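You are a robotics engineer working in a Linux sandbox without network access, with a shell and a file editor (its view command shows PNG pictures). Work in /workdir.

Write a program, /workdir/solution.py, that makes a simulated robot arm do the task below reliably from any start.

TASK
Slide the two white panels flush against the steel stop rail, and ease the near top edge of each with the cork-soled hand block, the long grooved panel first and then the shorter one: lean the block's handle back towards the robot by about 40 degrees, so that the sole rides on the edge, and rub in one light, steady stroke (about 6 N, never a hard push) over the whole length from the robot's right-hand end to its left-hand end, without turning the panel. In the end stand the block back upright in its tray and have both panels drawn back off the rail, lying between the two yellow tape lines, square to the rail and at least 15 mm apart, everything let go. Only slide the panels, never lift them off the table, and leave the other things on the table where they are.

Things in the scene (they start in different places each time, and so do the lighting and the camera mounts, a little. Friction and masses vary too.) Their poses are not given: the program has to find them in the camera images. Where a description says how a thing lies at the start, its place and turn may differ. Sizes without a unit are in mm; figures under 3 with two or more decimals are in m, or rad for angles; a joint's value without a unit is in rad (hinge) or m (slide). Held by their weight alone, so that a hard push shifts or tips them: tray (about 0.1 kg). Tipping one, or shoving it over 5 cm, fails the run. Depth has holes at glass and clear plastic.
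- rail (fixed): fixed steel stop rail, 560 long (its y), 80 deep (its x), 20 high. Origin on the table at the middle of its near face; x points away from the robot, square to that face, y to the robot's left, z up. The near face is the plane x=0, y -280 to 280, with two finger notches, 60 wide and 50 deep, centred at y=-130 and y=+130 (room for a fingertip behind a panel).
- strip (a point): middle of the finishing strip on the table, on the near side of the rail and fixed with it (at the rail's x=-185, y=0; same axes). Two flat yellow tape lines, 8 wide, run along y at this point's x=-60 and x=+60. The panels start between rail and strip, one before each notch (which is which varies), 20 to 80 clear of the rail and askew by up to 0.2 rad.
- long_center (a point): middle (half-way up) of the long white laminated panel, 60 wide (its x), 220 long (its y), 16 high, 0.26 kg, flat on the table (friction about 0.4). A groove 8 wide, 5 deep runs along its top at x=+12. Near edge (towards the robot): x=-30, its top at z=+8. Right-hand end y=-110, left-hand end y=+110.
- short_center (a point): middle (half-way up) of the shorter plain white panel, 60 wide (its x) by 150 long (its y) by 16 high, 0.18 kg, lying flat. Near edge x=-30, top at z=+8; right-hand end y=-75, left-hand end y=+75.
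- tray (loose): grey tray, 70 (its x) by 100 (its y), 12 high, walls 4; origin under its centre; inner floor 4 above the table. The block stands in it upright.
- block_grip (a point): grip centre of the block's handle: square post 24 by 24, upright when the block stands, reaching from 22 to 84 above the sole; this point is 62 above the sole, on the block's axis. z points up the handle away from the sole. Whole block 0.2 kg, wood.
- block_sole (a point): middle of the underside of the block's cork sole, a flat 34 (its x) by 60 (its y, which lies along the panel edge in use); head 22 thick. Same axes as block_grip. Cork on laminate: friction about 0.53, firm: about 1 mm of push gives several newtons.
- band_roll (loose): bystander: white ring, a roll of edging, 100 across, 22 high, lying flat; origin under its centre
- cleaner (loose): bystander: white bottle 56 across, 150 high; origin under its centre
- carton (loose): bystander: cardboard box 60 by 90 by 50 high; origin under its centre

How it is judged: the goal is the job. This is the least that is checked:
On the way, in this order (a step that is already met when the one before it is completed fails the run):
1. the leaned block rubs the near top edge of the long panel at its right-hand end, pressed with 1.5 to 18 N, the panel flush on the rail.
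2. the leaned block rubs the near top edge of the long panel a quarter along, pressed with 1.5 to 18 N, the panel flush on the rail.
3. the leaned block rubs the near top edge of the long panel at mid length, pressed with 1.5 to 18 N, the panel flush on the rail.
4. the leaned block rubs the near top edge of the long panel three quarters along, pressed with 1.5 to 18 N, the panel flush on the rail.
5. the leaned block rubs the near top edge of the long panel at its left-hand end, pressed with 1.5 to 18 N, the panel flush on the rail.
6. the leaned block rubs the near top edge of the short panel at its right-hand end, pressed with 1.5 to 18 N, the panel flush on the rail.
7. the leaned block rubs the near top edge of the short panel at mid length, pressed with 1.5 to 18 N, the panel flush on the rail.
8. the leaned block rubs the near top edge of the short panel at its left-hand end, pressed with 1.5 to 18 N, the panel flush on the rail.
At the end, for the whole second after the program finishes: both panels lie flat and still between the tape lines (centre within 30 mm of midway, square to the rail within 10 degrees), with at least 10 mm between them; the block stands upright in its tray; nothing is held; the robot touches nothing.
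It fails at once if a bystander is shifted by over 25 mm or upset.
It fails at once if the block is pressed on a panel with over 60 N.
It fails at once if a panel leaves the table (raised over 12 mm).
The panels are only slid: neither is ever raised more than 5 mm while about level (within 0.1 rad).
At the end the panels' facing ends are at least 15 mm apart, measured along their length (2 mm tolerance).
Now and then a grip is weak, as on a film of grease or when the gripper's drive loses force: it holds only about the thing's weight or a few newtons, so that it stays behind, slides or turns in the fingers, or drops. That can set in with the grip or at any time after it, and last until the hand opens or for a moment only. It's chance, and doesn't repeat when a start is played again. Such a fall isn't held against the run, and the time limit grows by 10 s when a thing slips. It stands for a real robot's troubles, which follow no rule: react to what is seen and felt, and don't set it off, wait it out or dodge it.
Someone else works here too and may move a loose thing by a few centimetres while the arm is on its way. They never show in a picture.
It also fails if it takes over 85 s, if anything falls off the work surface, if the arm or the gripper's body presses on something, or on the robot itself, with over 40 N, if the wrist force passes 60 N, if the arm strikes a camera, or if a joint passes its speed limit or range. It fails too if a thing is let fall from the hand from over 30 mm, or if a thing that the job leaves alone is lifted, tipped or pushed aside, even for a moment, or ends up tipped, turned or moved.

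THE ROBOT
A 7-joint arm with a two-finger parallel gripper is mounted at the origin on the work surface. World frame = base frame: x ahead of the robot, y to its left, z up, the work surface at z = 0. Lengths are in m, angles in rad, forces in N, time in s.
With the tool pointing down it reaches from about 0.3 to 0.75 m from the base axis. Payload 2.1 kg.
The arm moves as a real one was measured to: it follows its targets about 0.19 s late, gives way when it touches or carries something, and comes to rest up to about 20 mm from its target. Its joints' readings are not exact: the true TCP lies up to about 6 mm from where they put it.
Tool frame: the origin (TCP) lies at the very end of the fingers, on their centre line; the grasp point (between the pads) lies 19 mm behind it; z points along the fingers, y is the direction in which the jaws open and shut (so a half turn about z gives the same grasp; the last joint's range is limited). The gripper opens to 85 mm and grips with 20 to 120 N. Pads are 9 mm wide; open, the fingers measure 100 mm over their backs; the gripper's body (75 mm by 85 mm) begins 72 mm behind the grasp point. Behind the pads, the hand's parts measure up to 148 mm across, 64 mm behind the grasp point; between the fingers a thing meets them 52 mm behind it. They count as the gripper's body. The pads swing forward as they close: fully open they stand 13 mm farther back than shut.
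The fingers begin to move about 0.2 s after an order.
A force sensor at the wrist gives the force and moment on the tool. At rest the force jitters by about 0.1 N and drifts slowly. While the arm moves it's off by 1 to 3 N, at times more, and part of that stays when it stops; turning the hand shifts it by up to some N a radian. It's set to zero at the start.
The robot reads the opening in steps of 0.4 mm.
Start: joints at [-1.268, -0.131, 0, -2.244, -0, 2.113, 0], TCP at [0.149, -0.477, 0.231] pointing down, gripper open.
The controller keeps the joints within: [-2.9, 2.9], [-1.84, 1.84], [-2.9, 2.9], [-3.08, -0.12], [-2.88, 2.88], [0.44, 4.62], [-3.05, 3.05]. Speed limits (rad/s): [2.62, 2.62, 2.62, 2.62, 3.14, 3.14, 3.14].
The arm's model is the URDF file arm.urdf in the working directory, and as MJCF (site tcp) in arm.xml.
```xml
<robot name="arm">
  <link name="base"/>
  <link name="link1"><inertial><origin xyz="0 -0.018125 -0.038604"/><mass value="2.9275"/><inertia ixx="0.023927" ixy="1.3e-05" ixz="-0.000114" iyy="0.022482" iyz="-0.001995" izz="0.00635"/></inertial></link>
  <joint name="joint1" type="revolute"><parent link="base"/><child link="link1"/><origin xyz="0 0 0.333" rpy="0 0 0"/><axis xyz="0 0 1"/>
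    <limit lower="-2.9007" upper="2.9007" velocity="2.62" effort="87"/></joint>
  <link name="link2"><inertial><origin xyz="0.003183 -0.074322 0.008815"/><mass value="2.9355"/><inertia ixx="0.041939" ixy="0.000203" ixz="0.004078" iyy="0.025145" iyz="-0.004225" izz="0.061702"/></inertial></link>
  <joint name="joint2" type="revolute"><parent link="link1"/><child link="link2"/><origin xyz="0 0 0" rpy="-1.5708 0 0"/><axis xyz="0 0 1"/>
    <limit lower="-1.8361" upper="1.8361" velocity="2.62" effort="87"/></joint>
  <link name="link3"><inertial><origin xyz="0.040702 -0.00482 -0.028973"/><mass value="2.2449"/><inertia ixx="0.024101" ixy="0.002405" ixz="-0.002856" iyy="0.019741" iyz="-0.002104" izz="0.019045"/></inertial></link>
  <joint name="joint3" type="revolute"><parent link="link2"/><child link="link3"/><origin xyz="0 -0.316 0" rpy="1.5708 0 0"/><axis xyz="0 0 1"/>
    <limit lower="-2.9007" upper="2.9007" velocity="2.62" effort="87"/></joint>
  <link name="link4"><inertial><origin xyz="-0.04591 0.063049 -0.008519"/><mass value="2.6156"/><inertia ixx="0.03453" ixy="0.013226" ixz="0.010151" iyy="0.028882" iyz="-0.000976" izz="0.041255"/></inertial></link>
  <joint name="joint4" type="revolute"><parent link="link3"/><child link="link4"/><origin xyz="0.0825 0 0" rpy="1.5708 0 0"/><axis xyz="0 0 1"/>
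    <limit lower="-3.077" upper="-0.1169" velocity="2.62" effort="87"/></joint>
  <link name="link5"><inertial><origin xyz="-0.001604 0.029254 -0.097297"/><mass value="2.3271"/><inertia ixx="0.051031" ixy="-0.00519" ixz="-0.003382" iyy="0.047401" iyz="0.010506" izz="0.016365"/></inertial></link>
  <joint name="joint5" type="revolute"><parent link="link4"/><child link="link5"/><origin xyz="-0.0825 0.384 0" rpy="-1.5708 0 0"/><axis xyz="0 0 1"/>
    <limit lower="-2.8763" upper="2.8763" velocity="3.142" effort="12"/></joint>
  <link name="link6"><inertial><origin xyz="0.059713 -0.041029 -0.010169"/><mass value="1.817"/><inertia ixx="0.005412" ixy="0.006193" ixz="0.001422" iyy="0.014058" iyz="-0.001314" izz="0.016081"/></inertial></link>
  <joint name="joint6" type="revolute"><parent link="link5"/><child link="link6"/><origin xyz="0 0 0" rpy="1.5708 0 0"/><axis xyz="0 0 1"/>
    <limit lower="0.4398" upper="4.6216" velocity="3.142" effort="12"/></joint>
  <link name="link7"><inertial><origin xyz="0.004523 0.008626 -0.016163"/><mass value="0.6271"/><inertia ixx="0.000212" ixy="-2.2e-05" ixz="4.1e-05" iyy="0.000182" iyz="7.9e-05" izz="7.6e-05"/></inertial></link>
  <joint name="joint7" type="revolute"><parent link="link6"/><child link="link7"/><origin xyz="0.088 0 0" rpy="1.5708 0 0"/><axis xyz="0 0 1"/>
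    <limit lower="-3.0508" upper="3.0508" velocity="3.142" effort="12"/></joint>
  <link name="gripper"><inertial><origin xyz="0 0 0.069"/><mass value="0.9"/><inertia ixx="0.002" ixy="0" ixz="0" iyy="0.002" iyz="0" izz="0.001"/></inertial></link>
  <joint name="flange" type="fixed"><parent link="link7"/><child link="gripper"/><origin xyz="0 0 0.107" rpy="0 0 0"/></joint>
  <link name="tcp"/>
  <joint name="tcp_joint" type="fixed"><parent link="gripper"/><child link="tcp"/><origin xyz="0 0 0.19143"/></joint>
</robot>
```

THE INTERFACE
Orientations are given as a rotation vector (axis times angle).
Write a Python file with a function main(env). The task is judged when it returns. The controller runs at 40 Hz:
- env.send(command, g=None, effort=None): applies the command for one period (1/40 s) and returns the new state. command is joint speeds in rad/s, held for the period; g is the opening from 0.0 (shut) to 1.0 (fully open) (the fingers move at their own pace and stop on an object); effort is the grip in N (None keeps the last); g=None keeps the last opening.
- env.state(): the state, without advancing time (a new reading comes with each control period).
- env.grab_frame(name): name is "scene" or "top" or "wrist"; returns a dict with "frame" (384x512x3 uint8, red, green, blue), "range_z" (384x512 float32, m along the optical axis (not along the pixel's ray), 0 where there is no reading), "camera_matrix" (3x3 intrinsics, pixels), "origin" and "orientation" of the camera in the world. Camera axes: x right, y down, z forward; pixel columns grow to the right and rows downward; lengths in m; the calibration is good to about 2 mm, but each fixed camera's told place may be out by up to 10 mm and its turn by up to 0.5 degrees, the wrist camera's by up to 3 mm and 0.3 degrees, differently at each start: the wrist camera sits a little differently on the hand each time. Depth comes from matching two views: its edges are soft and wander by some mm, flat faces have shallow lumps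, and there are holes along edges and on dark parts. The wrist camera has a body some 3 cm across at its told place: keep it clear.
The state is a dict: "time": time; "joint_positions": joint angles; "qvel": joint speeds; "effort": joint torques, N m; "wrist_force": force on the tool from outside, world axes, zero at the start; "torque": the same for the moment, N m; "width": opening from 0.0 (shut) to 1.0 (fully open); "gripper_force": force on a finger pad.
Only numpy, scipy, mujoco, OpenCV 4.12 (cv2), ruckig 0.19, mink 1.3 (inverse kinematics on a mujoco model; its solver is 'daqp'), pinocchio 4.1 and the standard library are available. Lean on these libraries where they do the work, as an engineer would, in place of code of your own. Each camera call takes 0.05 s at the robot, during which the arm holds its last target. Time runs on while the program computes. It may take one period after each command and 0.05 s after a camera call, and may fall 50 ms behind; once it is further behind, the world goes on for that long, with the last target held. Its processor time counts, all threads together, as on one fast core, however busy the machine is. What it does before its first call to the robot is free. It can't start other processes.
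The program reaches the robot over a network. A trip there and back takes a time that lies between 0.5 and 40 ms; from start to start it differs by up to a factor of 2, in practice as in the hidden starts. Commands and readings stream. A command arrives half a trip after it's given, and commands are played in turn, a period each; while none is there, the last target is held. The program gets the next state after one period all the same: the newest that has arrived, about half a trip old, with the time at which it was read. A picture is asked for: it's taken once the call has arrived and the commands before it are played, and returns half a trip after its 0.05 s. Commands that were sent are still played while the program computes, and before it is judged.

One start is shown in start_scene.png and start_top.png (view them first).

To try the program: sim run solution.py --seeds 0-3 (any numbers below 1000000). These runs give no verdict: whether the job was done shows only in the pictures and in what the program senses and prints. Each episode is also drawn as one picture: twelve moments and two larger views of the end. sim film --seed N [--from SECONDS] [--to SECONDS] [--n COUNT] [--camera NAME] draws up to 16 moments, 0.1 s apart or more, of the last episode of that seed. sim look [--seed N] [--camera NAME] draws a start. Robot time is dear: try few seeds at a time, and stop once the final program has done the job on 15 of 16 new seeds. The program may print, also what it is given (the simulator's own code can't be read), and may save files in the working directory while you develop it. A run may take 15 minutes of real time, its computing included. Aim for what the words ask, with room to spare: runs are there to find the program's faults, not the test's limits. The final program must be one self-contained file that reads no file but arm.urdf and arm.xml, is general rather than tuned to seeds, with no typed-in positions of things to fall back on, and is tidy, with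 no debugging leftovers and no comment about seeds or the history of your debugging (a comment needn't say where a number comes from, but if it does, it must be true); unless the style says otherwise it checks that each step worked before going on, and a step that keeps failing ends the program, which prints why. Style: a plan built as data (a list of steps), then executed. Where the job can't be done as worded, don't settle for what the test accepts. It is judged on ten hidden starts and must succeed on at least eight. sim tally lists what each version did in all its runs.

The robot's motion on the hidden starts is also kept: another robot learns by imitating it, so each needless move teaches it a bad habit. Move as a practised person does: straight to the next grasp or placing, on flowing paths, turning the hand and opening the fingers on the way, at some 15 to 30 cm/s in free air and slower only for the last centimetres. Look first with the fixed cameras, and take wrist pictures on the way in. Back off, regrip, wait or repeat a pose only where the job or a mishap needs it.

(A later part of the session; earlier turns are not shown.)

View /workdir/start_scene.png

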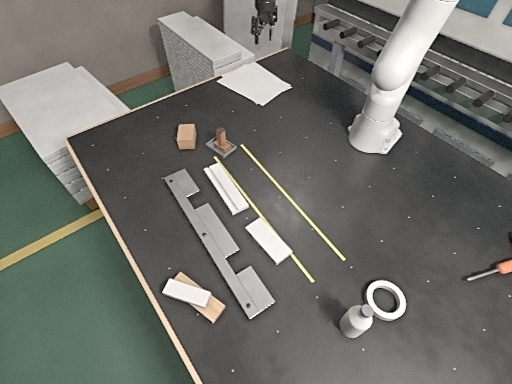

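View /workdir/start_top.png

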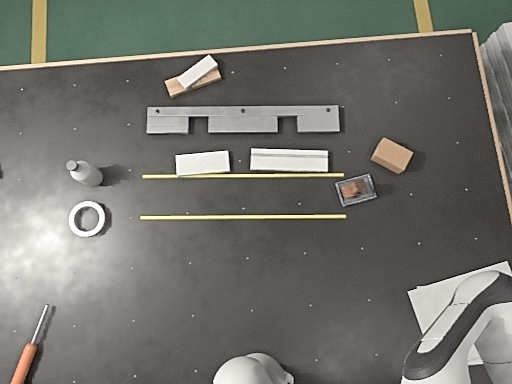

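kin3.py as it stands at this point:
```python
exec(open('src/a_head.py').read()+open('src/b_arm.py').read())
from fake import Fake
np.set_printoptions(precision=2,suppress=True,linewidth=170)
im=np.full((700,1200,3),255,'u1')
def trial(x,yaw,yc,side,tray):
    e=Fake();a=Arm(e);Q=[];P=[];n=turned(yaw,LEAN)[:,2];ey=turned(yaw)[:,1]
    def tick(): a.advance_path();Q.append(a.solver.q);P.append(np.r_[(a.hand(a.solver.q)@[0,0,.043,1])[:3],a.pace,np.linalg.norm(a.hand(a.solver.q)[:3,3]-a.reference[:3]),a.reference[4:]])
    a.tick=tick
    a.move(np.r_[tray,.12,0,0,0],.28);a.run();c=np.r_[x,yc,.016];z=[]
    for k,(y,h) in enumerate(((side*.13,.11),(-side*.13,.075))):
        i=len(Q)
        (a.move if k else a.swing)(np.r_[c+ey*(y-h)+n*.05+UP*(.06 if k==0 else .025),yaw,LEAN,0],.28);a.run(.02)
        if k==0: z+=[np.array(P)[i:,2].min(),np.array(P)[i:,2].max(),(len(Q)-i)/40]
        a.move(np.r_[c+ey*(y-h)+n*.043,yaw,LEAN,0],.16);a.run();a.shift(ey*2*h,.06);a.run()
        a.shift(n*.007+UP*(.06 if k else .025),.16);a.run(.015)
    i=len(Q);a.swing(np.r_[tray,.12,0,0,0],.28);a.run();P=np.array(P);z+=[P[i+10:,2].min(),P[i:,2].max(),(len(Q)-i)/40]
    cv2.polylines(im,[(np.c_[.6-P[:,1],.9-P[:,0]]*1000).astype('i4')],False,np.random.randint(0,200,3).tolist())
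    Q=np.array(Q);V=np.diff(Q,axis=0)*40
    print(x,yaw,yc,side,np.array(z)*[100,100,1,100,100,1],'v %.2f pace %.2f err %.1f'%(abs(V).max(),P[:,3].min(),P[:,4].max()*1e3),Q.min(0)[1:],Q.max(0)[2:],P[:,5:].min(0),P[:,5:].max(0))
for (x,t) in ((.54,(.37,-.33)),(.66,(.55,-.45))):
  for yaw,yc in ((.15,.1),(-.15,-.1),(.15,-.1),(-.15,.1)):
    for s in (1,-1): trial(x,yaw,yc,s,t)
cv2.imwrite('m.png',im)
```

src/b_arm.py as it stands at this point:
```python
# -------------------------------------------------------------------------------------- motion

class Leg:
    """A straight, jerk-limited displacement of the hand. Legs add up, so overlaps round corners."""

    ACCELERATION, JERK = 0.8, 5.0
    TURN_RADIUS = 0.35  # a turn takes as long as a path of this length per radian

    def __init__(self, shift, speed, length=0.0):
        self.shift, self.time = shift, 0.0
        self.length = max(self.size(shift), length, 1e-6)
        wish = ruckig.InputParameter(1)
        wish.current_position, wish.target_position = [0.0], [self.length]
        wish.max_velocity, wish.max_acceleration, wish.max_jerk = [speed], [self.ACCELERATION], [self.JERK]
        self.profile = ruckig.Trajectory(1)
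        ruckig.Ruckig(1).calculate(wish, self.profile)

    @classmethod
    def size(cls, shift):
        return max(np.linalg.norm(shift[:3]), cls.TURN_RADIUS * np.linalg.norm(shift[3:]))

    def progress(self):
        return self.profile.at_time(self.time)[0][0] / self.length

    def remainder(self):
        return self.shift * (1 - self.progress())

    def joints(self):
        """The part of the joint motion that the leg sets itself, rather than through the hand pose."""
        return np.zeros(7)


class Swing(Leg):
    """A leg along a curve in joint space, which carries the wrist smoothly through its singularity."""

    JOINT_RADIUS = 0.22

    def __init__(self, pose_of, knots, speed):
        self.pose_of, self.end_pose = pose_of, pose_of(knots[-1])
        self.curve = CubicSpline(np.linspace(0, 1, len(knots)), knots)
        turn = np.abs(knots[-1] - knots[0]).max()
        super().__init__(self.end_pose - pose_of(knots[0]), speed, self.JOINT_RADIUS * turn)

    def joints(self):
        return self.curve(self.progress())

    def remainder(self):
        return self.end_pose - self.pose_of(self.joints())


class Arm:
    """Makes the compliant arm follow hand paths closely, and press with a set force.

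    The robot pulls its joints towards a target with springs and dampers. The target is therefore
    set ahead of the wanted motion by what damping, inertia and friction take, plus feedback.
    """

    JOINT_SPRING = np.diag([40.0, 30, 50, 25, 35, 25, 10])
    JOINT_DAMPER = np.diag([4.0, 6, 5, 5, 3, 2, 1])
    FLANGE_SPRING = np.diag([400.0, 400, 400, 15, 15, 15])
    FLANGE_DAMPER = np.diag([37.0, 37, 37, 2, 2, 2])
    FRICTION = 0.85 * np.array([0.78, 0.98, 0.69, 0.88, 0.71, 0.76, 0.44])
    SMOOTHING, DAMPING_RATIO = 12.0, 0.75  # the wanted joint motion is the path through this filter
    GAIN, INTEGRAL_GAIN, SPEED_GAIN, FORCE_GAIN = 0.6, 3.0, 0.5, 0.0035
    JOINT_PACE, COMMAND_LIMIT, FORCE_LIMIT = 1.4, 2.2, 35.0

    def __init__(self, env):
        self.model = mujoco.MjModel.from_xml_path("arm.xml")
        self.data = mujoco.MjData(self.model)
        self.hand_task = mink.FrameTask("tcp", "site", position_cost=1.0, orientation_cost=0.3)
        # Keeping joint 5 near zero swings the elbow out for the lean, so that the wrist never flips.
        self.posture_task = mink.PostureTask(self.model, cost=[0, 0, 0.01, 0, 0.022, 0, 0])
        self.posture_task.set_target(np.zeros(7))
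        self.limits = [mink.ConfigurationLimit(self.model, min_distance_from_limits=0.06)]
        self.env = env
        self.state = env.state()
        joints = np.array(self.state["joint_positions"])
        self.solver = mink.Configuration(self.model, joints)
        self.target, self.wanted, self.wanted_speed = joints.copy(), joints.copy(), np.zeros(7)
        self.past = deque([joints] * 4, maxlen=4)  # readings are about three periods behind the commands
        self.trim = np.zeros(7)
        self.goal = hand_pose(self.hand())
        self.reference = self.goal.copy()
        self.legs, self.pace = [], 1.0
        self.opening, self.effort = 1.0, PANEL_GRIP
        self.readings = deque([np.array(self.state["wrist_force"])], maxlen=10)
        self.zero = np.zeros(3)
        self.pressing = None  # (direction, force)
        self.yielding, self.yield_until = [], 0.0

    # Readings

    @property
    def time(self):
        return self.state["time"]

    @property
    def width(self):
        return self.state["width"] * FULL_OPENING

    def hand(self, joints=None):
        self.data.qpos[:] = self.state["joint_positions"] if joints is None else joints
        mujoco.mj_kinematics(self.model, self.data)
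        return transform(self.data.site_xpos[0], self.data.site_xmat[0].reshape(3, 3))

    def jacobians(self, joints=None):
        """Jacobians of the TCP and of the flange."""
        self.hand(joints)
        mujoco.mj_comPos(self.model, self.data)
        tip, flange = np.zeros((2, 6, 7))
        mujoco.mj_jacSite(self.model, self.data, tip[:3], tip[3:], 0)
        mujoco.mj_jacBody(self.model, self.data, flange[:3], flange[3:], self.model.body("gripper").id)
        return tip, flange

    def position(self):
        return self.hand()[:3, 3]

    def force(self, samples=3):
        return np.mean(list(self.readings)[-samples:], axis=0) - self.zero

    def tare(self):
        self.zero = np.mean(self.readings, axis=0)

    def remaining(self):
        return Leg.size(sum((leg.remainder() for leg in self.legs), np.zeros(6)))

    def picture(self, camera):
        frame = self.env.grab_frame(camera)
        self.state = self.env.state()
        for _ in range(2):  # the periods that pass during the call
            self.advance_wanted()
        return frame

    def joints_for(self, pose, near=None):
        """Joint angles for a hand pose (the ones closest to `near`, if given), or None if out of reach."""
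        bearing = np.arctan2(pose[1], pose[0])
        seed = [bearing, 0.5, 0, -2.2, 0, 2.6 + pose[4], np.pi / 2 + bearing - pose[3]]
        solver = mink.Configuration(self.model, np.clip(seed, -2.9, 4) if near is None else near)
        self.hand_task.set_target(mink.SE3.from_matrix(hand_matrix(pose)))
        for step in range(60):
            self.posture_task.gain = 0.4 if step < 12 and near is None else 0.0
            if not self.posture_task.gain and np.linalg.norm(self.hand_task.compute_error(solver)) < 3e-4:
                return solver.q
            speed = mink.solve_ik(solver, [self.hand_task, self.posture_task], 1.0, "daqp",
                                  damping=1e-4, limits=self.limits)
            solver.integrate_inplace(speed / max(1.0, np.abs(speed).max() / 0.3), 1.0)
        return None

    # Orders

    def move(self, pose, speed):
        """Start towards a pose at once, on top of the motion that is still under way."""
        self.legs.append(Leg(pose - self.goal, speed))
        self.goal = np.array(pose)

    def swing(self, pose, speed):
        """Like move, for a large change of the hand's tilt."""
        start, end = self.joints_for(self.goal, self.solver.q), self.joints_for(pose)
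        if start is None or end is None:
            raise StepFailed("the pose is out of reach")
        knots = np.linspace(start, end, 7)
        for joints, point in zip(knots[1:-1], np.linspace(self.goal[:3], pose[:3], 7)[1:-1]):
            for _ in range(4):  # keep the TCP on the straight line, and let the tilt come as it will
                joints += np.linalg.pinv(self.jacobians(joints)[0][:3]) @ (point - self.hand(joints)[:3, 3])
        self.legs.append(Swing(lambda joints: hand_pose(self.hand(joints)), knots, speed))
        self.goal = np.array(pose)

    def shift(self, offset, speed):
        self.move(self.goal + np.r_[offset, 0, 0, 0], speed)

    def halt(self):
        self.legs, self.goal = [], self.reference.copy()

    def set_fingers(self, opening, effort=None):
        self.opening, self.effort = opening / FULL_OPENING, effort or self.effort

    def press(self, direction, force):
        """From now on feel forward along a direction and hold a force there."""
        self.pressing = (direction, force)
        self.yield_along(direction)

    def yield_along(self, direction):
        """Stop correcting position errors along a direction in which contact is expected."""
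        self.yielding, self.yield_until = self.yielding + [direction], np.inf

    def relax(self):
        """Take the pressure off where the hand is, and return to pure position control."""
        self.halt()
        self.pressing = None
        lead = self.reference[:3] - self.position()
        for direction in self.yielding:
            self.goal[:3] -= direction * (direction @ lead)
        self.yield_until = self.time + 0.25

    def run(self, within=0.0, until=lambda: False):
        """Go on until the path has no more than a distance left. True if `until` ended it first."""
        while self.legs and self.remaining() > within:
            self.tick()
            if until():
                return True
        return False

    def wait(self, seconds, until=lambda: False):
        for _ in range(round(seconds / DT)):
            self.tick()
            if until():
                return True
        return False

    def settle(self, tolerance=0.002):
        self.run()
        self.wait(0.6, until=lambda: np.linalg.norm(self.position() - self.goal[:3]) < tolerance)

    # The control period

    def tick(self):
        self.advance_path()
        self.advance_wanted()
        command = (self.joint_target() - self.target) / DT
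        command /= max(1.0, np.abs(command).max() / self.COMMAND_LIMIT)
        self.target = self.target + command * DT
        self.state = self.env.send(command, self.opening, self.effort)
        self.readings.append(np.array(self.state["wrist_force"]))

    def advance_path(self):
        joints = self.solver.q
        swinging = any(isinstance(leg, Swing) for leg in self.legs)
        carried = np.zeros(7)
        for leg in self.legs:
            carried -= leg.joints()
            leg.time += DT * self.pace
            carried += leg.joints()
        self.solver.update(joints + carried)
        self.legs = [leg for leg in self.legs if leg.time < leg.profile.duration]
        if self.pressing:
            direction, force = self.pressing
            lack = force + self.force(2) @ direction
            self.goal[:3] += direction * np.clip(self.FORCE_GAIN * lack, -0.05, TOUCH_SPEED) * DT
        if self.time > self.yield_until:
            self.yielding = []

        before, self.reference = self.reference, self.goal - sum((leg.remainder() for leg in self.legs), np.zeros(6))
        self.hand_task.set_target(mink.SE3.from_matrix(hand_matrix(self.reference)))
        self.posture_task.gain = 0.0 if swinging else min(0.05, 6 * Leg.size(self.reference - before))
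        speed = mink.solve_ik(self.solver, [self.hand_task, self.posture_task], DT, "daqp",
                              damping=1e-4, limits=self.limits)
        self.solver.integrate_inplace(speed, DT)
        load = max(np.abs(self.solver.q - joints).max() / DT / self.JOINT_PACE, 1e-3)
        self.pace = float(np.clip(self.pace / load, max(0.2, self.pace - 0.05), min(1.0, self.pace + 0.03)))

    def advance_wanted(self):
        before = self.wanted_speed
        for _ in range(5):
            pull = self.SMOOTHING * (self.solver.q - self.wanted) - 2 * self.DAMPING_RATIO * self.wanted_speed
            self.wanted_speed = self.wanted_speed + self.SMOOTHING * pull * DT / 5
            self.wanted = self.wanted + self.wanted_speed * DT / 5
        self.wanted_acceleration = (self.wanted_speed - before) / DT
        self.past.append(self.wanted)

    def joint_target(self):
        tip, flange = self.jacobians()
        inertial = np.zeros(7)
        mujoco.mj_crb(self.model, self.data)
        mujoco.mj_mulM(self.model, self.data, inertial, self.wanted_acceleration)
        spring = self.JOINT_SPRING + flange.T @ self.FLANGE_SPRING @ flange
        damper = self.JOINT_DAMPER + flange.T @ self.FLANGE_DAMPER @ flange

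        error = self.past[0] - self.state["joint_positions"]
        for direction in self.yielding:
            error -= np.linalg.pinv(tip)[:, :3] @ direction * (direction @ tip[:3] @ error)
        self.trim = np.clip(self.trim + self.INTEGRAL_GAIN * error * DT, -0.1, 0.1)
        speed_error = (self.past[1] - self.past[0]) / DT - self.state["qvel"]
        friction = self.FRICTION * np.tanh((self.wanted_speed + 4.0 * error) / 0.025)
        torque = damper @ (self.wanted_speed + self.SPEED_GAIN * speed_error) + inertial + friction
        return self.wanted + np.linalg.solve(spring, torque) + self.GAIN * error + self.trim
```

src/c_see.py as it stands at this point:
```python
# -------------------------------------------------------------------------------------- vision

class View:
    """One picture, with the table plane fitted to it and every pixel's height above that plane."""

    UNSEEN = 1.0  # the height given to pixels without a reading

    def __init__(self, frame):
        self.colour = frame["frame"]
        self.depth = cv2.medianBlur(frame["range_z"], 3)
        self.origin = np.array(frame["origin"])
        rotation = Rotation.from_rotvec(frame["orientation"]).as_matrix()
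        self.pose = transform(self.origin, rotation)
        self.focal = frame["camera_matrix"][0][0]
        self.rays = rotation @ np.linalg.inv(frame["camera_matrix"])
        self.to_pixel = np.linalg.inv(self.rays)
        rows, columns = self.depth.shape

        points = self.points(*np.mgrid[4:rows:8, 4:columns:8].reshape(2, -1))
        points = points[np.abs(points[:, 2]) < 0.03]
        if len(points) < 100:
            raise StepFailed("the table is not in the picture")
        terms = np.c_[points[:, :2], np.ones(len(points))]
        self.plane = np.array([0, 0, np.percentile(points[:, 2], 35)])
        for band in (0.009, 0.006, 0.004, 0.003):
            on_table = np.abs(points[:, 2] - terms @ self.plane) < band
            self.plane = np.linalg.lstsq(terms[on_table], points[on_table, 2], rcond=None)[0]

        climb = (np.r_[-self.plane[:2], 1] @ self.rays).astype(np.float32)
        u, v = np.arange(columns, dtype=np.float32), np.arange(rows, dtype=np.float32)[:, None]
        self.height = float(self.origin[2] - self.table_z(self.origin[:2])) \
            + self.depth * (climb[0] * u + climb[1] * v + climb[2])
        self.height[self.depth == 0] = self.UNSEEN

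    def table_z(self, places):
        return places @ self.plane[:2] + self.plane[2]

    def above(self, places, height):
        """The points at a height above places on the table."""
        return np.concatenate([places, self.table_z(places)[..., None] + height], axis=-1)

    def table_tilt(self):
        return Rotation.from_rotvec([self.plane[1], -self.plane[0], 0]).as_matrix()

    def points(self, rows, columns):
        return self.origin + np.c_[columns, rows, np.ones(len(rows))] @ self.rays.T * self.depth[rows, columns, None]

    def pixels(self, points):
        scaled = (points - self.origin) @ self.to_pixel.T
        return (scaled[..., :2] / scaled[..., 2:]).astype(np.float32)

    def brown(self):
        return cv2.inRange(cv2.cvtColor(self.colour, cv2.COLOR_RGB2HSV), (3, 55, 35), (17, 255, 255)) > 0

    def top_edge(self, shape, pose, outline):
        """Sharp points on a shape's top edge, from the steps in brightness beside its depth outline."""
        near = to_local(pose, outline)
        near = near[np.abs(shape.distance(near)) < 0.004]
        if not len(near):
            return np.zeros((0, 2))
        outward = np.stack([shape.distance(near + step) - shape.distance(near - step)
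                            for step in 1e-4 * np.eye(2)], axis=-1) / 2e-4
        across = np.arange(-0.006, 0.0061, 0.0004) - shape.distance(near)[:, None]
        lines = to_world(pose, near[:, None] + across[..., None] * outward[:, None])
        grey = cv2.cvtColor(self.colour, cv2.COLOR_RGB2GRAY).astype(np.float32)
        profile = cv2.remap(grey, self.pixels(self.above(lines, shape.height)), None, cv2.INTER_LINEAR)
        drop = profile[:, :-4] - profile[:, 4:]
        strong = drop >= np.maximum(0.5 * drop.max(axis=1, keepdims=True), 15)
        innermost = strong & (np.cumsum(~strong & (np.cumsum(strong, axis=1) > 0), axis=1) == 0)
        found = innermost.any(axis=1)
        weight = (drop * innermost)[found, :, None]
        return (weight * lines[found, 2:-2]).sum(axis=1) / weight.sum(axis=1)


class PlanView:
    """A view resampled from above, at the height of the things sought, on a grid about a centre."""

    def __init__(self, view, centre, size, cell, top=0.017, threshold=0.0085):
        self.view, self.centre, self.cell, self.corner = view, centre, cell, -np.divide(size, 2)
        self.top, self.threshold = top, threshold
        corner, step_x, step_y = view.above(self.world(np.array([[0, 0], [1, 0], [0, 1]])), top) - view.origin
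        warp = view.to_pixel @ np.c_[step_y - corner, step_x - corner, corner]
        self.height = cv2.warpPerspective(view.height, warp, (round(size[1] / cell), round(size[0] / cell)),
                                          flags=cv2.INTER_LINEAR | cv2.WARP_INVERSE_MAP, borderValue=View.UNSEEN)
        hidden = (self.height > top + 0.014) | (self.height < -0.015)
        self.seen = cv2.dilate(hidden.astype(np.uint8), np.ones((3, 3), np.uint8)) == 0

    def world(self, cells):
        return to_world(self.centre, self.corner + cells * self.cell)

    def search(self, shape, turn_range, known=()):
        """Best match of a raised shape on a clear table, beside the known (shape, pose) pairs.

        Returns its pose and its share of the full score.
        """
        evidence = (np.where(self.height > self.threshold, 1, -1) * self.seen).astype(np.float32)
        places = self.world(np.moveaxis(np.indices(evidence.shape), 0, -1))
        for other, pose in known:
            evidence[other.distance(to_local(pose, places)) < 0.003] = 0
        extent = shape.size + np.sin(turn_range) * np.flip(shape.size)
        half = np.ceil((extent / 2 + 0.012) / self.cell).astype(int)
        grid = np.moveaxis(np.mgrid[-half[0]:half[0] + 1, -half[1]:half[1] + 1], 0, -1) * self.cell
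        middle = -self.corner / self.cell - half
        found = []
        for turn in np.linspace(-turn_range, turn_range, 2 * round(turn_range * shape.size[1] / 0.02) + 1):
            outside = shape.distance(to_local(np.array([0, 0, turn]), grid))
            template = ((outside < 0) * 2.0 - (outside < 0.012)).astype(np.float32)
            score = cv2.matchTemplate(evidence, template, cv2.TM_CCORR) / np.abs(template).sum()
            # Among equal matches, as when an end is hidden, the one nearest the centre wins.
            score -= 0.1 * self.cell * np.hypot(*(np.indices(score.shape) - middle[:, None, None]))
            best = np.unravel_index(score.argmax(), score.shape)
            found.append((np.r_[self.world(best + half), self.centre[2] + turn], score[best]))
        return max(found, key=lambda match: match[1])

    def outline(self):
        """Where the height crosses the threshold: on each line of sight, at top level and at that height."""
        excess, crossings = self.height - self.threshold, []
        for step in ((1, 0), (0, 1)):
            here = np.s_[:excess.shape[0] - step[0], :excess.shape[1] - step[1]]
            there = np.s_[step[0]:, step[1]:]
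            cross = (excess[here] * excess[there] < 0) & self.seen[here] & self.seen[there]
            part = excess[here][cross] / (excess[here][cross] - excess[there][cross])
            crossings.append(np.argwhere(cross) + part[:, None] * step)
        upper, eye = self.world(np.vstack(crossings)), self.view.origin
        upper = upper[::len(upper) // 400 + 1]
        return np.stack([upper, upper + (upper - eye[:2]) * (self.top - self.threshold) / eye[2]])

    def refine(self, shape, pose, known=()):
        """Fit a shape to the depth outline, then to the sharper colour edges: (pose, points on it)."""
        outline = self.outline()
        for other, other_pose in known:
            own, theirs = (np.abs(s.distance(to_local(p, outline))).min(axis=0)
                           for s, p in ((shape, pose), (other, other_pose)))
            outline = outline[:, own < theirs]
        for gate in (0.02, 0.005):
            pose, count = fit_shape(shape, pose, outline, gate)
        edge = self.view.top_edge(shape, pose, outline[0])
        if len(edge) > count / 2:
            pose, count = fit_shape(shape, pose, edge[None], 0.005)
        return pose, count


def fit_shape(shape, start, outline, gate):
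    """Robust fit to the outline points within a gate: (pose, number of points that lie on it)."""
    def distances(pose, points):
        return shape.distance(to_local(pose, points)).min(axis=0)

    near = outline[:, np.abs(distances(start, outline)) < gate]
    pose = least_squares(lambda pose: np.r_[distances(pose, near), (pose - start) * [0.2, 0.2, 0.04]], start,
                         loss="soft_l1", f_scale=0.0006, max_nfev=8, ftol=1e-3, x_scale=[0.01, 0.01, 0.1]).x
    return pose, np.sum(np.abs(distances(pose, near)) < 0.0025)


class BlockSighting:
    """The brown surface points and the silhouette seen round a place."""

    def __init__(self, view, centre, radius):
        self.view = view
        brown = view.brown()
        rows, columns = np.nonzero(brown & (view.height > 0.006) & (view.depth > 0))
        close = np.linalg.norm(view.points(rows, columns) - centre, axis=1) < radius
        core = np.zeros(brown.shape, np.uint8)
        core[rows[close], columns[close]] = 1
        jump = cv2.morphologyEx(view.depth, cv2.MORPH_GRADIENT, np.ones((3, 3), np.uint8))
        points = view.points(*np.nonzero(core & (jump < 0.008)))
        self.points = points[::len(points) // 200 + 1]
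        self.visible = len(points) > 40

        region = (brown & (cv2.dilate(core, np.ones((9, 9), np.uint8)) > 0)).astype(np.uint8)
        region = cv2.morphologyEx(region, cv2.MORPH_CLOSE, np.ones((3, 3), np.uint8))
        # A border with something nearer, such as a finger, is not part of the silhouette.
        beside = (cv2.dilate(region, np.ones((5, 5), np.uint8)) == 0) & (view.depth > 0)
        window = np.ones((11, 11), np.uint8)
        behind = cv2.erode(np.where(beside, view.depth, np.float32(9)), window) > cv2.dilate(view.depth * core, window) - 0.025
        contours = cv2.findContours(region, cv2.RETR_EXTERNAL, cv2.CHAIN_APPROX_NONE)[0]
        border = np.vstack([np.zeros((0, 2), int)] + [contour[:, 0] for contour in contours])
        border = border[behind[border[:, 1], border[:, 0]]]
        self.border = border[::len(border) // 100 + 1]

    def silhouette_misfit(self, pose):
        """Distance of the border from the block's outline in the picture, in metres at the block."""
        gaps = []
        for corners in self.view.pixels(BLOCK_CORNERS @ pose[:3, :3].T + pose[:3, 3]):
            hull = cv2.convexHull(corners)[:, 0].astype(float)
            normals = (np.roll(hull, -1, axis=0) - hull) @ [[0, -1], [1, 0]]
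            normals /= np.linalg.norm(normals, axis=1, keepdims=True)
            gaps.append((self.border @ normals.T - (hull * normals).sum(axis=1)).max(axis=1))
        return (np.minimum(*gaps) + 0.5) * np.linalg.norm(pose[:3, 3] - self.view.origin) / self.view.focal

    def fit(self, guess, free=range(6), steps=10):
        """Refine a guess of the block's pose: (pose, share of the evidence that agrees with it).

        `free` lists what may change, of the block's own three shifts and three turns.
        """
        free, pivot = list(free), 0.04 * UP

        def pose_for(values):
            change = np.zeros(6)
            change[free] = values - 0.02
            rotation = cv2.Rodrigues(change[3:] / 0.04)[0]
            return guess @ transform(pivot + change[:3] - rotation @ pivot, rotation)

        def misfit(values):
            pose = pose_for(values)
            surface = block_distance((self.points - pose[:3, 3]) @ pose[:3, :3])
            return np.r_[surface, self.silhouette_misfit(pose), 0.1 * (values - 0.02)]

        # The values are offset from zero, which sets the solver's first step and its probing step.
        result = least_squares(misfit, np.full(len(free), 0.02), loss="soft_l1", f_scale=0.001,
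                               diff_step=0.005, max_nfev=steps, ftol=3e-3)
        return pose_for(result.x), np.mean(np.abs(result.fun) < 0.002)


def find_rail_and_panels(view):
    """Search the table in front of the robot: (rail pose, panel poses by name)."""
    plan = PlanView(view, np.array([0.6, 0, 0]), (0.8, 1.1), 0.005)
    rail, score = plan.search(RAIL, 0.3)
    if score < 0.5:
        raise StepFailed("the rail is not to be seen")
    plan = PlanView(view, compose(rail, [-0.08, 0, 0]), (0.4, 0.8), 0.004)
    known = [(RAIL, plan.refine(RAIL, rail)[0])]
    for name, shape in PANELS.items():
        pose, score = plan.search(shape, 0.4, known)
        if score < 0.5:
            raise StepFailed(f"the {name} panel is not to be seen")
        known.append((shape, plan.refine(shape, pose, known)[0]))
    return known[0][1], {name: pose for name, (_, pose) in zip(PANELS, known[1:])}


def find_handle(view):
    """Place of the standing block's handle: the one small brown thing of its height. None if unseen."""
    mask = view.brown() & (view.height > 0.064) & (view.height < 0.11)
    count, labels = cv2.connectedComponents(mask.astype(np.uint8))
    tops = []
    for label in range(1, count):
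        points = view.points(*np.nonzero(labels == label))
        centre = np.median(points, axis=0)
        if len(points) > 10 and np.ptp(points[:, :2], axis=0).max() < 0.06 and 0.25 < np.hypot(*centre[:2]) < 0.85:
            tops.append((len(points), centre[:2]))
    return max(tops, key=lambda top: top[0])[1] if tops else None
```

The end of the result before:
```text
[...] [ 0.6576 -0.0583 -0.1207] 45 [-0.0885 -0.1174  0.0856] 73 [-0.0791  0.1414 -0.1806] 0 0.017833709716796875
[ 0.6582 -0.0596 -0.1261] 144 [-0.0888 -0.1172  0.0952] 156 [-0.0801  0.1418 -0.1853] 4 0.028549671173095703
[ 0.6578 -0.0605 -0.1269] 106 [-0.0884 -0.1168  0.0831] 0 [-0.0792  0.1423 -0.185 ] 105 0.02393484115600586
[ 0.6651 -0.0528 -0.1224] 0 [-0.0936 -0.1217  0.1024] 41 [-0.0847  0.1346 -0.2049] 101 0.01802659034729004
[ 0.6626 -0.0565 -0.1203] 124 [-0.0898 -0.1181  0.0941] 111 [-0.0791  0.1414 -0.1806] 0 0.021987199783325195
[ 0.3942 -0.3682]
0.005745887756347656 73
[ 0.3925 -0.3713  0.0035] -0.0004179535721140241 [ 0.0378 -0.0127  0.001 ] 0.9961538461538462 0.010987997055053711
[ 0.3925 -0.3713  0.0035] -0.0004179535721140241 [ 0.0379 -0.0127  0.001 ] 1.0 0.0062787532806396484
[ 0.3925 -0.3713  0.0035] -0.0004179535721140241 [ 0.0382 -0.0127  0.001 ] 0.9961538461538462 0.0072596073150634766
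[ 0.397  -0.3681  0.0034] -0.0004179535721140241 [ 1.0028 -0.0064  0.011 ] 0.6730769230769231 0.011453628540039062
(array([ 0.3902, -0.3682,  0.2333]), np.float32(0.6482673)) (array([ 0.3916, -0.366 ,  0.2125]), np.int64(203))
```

```bash
cd /workdir; python - <<'E'
s=open('src/b_arm.py').read()
s=s.replace('''        self.readings.append(np.array(self.state["wrist_force"]))
''','''        self.readings.append(np.array(self.state["wrist_force"]))
        if self.held_width and self.width < self.held_width - 0.008:
            self.held_width = None
            raise StepFailed("the fingers have lost what they held")
        if np.linalg.norm(self.force(2)) > self.FORCE_LIMIT and self.time > self.bumped_at + 1.0:
            self.bumped_at = self.time
            raise StepFailed("the hand has run into something")
''')
s=s.replace("1.4, 2.2, 35.0","1.4, 2.2, 25.0")
s=s.replace("self.opening, self.effort = 1.0, PANEL_GRIP\n","self.opening, self.effort, self.held_width = 1.0, PANEL_GRIP, None\n        self.bumped_at = -np.inf\n")
s=s.replace("maxlen=10)","maxlen=8)")
s=s.replace('''    def set_fingers(self, opening, effort=None):
        self.opening, self.effort = opening / FULL_OPENING, effort or self.effort
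''','''    def set_fingers(self, opening):
        self.opening, self.held_width = opening / FULL_OPENING, None

    def grip(self, width, effort):
        """Close the fingers on a thing of a known width; the force is zeroed just before they touch."""
        self.opening, self.effort = 0.0, effort
        self.wait(0.25)
        self.tare()
        self.wait(0.8, until=lambda: self.width < width + 0.003)
        self.wait(0.15)
        if abs(self.width - width) > 0.004:
            raise StepFailed(f"the fingers closed to {1000 * self.width:.0f} mm, not {1000 * width:.0f} mm")
        self.held_width = width

    def let_go(self, opening):
        """Take the pressure off and open, returning as soon as the fingers are clear."""
        self.relax()
        self.set_fingers(opening)
        clear = min(self.width + 0.004, opening - 0.003)
        self.wait(1.0, until=lambda: self.width > clear)
''')
open('src/b_arm.py','w').write(s)
E
cat > src/d_job.py <<'E'
# ------------------------------------------------------------------------------------- the job

FLUSH_X = -PANEL_WIDTH / 2  # a panel's centre, in the rail's frame, when it lies against the rail
PANEL_OPENING, BLOCK_OPENING = 0.080, 0.060
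PANEL_CLEARANCE, BLOCK_CLEARANCE = 0.070, 0.075
HAND_ON_BLOCK = transform(UP * (GRIP_HEIGHT - PAD_DEPTH), HAND_DOWN)


class Job:
    """What is known of the scene, and the skills that the plan's steps call."""

    def __init__(self, env):
        self.arm = Arm(env)
        self.rail = None
        self.panels = {}  # poses in the rail's frame
        self.notch = {}  # y of each panel's notch
        self.block = None  # pose when last seen
        self.in_hand = None  # the block's pose in the hand's frame while it is held
        self.tray = None
        self.view = None  # the latest wrist picture
        self.camera_mount = None

    # Looking

    def look(self):
        self.view = View(self.arm.picture("wrist"))

    def survey(self):
        """Find everything with the overhead camera, or else with the other fixed one."""
        self.camera_mount = np.linalg.solve(self.arm.hand(), View(self.arm.picture("wrist")).pose)
        self.view = View(self.arm.picture("top"))
        self.rail, panels = find_rail_and_panels(self.view)
        self.panels = {name: relative(self.rail, pose) for name, pose in panels.items()}
        right, left = sorted(self.panels, key=lambda name: self.panels[name][1])
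        self.notch = {right: -NOTCH_Y, left: NOTCH_Y}
        self.block = self.find_standing_block(self.view)
        if self.block is None:
            raise StepFailed("the block is not to be seen")

    def see_panel(self, name, view=None):
        """Measure a panel against the rail, in the latest wrist picture unless another view is given."""
        shape, last = PANELS[name], self.panels[name]
        plan = PlanView(view or self.view, compose(self.rail, [-0.08, last[1], 0]), (0.36, 0.44), 0.002)
        rail, count = plan.refine(RAIL, self.rail,
                                  [(PANELS[other], compose(self.rail, at)) for other, at in self.panels.items()])
        if count < 60:
            rail = self.rail
        elif view is None:
            self.rail = rail
        known = [(RAIL, rail)] + [(PANELS[other], compose(rail, at))
                                  for other, at in self.panels.items() if other != name]
        pose = compose(rail, last)
        match, _ = PlanView(plan.view, pose, (0.28, shape.size[1] + 0.18), 0.004).search(shape, 0.35, known)
        if np.abs(relative(pose, match) * [1, 1, 0.1]).max() > 0.007:
            pose = match
        pose, count = plan.refine(shape, pose, known)
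        if count < 30:
            raise StepFailed(f"the {name} panel is not to be seen")
        self.panels[name] = relative(rail, pose)
        return self.panels[name]

    def is_flush(self, name):
        x, _, yaw = self.panels[name]
        return FLUSH_X - x < 0.003 and abs(yaw) < 0.04

    def is_on_strip(self, name):
        x, y, yaw = self.panels[name]
        gap = abs(self.panels["long"][1] - self.panels["short"][1]) - sum(PANEL_LENGTH.values()) / 2
        return abs(x - STRIP_X) < 0.015 and abs(yaw) < 0.07 and (gap > 0.025 or abs(y - self.notch[name]) < 0.02)

    def find_standing_block(self, view):
        handle = find_handle(view)
        if handle is None:
            return None
        sighting = BlockSighting(view, view.above(handle, BLOCK_HEIGHT / 2), 0.06)
        fits = [sighting.fit(transform(view.above(handle, TRAY_FLOOR), view.table_tilt() @ turned(yaw)), (0, 1, 2, 5))
                for yaw in (-0.6, 0.6)]
        pose, _ = max(fits, key=lambda fit: fit[1])
        return pose if pose[0, 0] > 0 else pose @ transform(rotation=turned(np.pi))

    def see_block(self):
        block = self.find_standing_block(self.view)
        if block is None:
            raise StepFailed("the block does not stand where it was")
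        self.block = block

    def see_tray(self):
        near = self.tray if self.tray is not None else np.r_[self.block[:2, 3], angles_of(self.block[:3, :3])[0]]
        plan = PlanView(self.view, near, (0.24, 0.26), 0.002, top=0.009, threshold=0.0028)
        match, _ = PlanView(self.view, near, (0.24, 0.26), 0.003, top=0.009, threshold=0.0028).search(TRAY, 0.6)
        pose, count = plan.refine(TRAY, match)
        if count > 40:
            self.tray = pose
        elif self.tray is None:
            self.tray = near

    def see_grip(self):
        """The block's pose in the hand in the latest wrist picture; None if it is not there."""
        hand = self.view.pose @ np.linalg.inv(self.camera_mount)
        sighting = BlockSighting(self.view, (hand @ [0, 0, 0.01, 1])[:3], 0.085)
        if not sighting.visible:
            return None
        pose, share = sighting.fit(hand @ self.in_hand, (0, 1, 2, 3), steps=20)
        return np.linalg.solve(hand, pose) if share > 0.5 else None

    def check_grip(self):
        seen = self.see_grip()
        if seen is None:
            raise StepFailed("the block is not in the hand")
        change = np.linalg.solve(self.in_hand, seen)
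        if np.linalg.norm(change[:3, 3]) > 0.005 or Rotation.from_matrix(change[:3, :3]).magnitude() > 0.07:
            raise StepFailed("the block has slipped in the fingers")

    # Moving

    def approach(self, target, observe, clearance, travel=None, early_look=True):
        """Go to just above target(), looking on the way in, until the target holds still. Returns it."""
        arm, pose = self.arm, target()
        (travel or arm.move)(raised(pose, clearance), FREE_SPEED)
        for within in [0.07] * (early_look and arm.remaining() > 0.1) + [0.012] * 3:
            arm.run(within)
            self.look()
            observe()
            last, pose = pose, target()
            if within < 0.07 and Leg.size((pose - last) * [1, 1, 1, 0.3, 0.3, 0.3]) < 0.01:
                return pose
            arm.move(raised(pose, clearance), FREE_SPEED)
        raise StepFailed("the target keeps moving")

    def rise(self, height, within=0.025):
        self.arm.shift(UP * height, FREE_SPEED)
        self.arm.run(within)

    def rail_axis(self, index):
        return turned(self.rail[2])[:, index]

    # Panels

    def hand_on_panel(self, pose, along):
        """The hand's pose for holding a panel, given in the rail's frame, `along` from its middle."""
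        x, y, yaw = compose(compose(self.rail, pose), [0, along, 0])
        height = TIP_HEIGHT - fingertip_setback(PANEL_WIDTH)
        return hand_pose(transform(self.view.above(np.array([x, y]), height),
                                   self.view.table_tilt() @ turned(yaw) @ HAND_DOWN))

    def grip_place(self, name):
        """The middle of the panel, unless only the notch leaves room for the far finger."""
        x, y, _ = self.panels[name]
        off_notch = y - self.notch[name]
        return np.clip(off_notch, -0.012, 0.012) - off_notch if x > FLUSH_X - 0.035 else 0.0

    def take_panel(self, name):
        """Grip a panel across its width, bearing down lightly so that it cannot lift."""
        arm = self.arm
        arm.set_fingers(PANEL_OPENING)
        pose = self.approach(lambda: self.hand_on_panel(self.panels[name], self.grip_place(name)),
                             lambda: self.see_panel(name), PANEL_CLEARANCE)
        arm.move(pose, NEAR_SPEED)
        arm.run()
        arm.grip(PANEL_WIDTH, PANEL_GRIP)
        arm.press(-UP, 3.0)
        return self.grip_place(name)

    def slide_panel(self, name, pose, along, speed):
        goal = self.hand_on_panel(pose, along)
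        goal[2] = self.arm.goal[2]
        self.arm.move(goal, speed)
        self.panels[name] = np.array(pose)

    def leave_panel(self, name):
        self.arm.let_go(PANEL_OPENING)
        self.rise(PANEL_CLEARANCE)
        self.look()
        self.see_panel(name)

    def push_to_rail(self, name):
        arm = self.arm
        along = self.take_panel(name)
        y = self.notch[name] - along
        self.slide_panel(name, [FLUSH_X - 0.005, y, 0], along, SLIDE_SPEED)
        arm.run(0.001)
        forward = self.rail_axis(0)
        arm.yield_along(forward)
        arm.shift(0.03 * forward, TOUCH_SPEED)
        self.panels[name][0] = FLUSH_X
        if not arm.run(until=lambda: arm.force() @ forward < -7.0):
            raise StepFailed(f"the {name} panel did not meet the rail")
        self.leave_panel(name)
        if not self.is_flush(name):
            raise StepFailed(f"the {name} panel is not flush")

    def draw_back(self, name):
        along = self.take_panel(name)
        self.slide_panel(name, [STRIP_X, self.notch[name], 0], along, SLIDE_SPEED)
        self.arm.run()
        self.leave_panel(name)
        if not self.is_on_strip(name):
            raise StepFailed(f"the {name} panel is not square on the strip")

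    # The block

    def hand_for_block(self, block):
        return hand_pose(block @ np.linalg.inv(self.in_hand))

    def take_block(self):
        arm = self.arm
        if self.in_hand is not None:
            return
        arm.set_fingers(BLOCK_OPENING)
        overhead = self.find_standing_block(View(arm.picture("top")))
        if overhead is not None:
            self.block = overhead
        pose = self.approach(lambda: hand_pose(self.block @ HAND_ON_BLOCK), self.see_block, BLOCK_CLEARANCE,
                             early_look=False)
        arm.move(pose, NEAR_SPEED)
        arm.run(0.05)
        if self.tray is None:
            self.see_tray()
        arm.run()
        arm.grip(POST_WIDTH, BLOCK_GRIP)
        self.in_hand = np.linalg.solve(arm.hand(), self.block)
        self.rise(BLOCK_CLEARANCE)
        self.look()
        self.check_grip()

    def block_on_edge(self, panel, along, gap=0.0):
        """The leaned block's pose on a panel's near top edge, or a gap away from it."""
        x, y, yaw = compose(compose(self.rail, panel), [-PANEL_WIDTH / 2, along, 0])
        edge = transform(self.view.above(np.array([x, y]), PANEL_HEIGHT), self.view.table_tilt() @ turned(yaw, LEAN))
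        return edge @ transform([SOLE_RISE, 0, gap])

    def ease_edge(self, name):
        arm, end = self.arm, PANEL_LENGTH[name] / 2 - 0.003
        self.take_block()

        def on_rail():
            return [FLUSH_X, self.panels[name][1], 0]

        def observe():
            self.see_panel(name)
            self.check_grip()

        leaned = arm.goal[4] > LEAN / 2
        start = self.approach(lambda: self.hand_for_block(self.block_on_edge(on_rail(), -end, 0.009)), observe,
                              0.025 if leaned else 0.05, arm.move if leaned else arm.swing, early_look=False)
        if not self.is_flush(name):
            raise StepFailed(f"the {name} panel has left the rail")
        normal = self.block_on_edge(on_rail(), 0)[:3, 2]
        arm.move(start, NEAR_SPEED)
        arm.run()
        arm.shift(-0.003 * normal, TOUCH_SPEED)
        arm.run()
        arm.tare()
        arm.press(-normal, RUB_FORCE)
        if not arm.wait(2.5, until=lambda: arm.force() @ normal > 0.75 * RUB_FORCE):
            raise StepFailed("the block did not meet the edge")
        forces = []
        arm.shift(2 * end * self.rail_axis(1), RUB_SPEED)
        arm.run(until=lambda: forces.append(arm.force(4) @ normal))
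        arm.wait(0.15)
        arm.relax()
        arm.shift(0.009 * normal, NEAR_SPEED)
        self.rise(0.025, within=0.012)
        before = self.panels[name][1]
        self.look()
        observe()
        print(f"{name} edge rubbed with {min(forces):.1f} to {max(forces):.1f} N")
        if min(forces) < 2.0 or max(forces) > 14.0:
            raise StepFailed("the stroke was not steady")
        if not self.is_flush(name) or self.panels[name][1] - before > 0.01:
            raise StepFailed(f"the {name} panel moved under the stroke")

    def block_in_tray(self, gap=0.0):
        yaw = (self.tray[2] + np.pi / 2) % np.pi - np.pi / 2
        return transform(self.view.above(self.tray[:2], TRAY_FLOOR + gap), self.view.table_tilt() @ turned(yaw))

    def stow_block(self):
        arm = self.arm
        self.take_block()

        def observe():
            self.see_tray()
            self.check_grip()

        self.rise(0.025, within=0.02)
        pose = self.approach(lambda: self.hand_for_block(self.block_in_tray(0.006)), observe, 0.065, arm.swing,
                             early_look=False)
        arm.move(pose, NEAR_SPEED)
        arm.run()
        arm.tare()
        arm.press(-UP, RUB_FORCE)
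        if not arm.wait(2.0, until=lambda: arm.force()[2] > 3.0):
            raise StepFailed("the block did not meet the tray")
        arm.let_go(BLOCK_OPENING)
        self.in_hand = None
        self.rise(BLOCK_CLEARANCE, within=0.015)
        self.look()
        self.see_block()

    def recover(self):
        raise SystemExit


@dataclass(frozen=True)
class Step:
    title: str
    skill: Callable
    arguments: tuple = ()


def build_plan(job):
    right, left = sorted(job.notch, key=job.notch.get)
    return [
        Step(f"slide the {right} panel to the rail", job.push_to_rail, (right,)),
        Step(f"slide the {left} panel to the rail", job.push_to_rail, (left,)),
        Step("take the block", job.take_block),
        Step("ease the long panel's edge", job.ease_edge, ("long",)),
        Step("ease the short panel's edge", job.ease_edge, ("short",)),
        Step("stand the block in its tray", job.stow_block),
        Step(f"draw the {right} panel back", job.draw_back, (right,)),
        Step(f"draw the {left} panel back", job.draw_back, (left,)),
    ]


def main(env):
    job = Job(env)
    job.survey()
    for step in build_plan(job):
        step.skill(*step.arguments)
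        print(f"{job.arm.time:5.1f} s  done: {step.title}")
E
cat > src/z_dev.py <<'E'


# ---- development wrapper
import pickle, time as _t, traceback, os
np.set_printoptions(precision=4, suppress=True, linewidth=170)
_main = main
LOG, PICS, NOTES = [], [], []
def _wrap(cls, name, after):
    f = getattr(cls, name)
    def g(self, *a, **k):
        t = _t.process_time(); r = f(self, *a, **k); after(self, r, a, _t.process_time() - t); return r
    setattr(cls, name, g)
def note(j, *a): NOTES.append('%.2f ' % j.arm.time + ' '.join(str(x) for x in a))
def _p(T): return None if T is None else np.r_[T[:3, 3] * 1e3, angles_of(T[:3, :3])].round(3)
_wrap(Arm, 'tick', lambda s, r, a, t: LOG.append((s.state, s.reference.copy(), s.zero.copy(), s.target.copy(), s.past[1], s.pressing)))
_wrap(Arm, 'picture', lambda s, r, a, t: PICS.append((s.time, a[0], r)))
_wrap(Job, 'see_panel', lambda s, r, a, t: note(s, 'panel', a[0], r, 'rail', s.rail, 'plane', s.view.plane, 'ms %d' % (t * 1e3)))
_wrap(Job, 'see_grip', lambda s, r, a, t: note(s, 'grip', None if r is None else _p(np.linalg.solve(s.in_hand, r)), 'ms %d' % (t * 1e3)))
_wrap(Job, 'see_tray', lambda s, r, a, t: note(s, 'tray', s.tray, 'ms %d' % (t * 1e3)))
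_wrap(Job, 'find_standing_block', lambda s, r, a, t: note(s, 'block', _p(r), 'ms %d' % (t * 1e3)))
def main(env):
    try: _main(env)
    except BaseException: print(traceback.format_exc()[-700:])
    key = '%05d' % (abs(next(p for p in PICS if p[1] == 'top')[2]['origin'][0]) * 1e5)
    print('log', key)
    open(f'data/notes_{key}.txt', 'w').write('\n'.join(NOTES) + '\n')
    pickle.dump((LOG, PICS), open(f'data/run_{key}.pkl', 'wb'))
E
cat > build.sh <<'E'
cat src/a_head.py src/b_arm.py src/c_see.py src/d_job.py > solution.py; cat solution.py src/z_dev.py $1 > dev.py
E
sh build.sh; sim run dev.py --seeds 0; cat data/notes_*
```

```text
seed 0: ran (1.52 s, 0.12 s of it while the program computed)
  peaks (forces smoothed over 0.04 s; joint_speed as a share of its limit): {'wrist_N': 0.04, 'joint_speed': 0.0}
  printed:
    (env)
             ~~~~~^^^^^
      File "/workdir/dev.py", line 1017, in main
        step.skill(*step.arguments)
        ~~~~~~~~~~^^^^^^^^^^^^^^^^^
      File "/workdir/dev.py", line 866, in push_to_rail
        along = self.take_panel(name)
      File "/workdir/dev.py", line 844, in take_panel
        pose = self.approach(lambda: self.hand_on_panel(self.panels[name], self.grip_place(name)),
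                             lambda: self.see_panel(name), PANEL_CLEARANCE)
      File "/workdir/dev.py", line 808, in approach
        for within in [0.07] * (early_look and arm.remaining() > 0.1) + [0.012] * 3:
                      ~~~~~~~^~~~~~~~~~~~~~~~~~~~~~~~~~~~~~~~~~~~~~~~
    TypeError: can't multiply sequence by non-int of type 'numpy.bool'
    
    log 27366
1 run
0.10 block [ 402.428 -364.243   13.321    0.124   -0.001    0.002] ms 24
```

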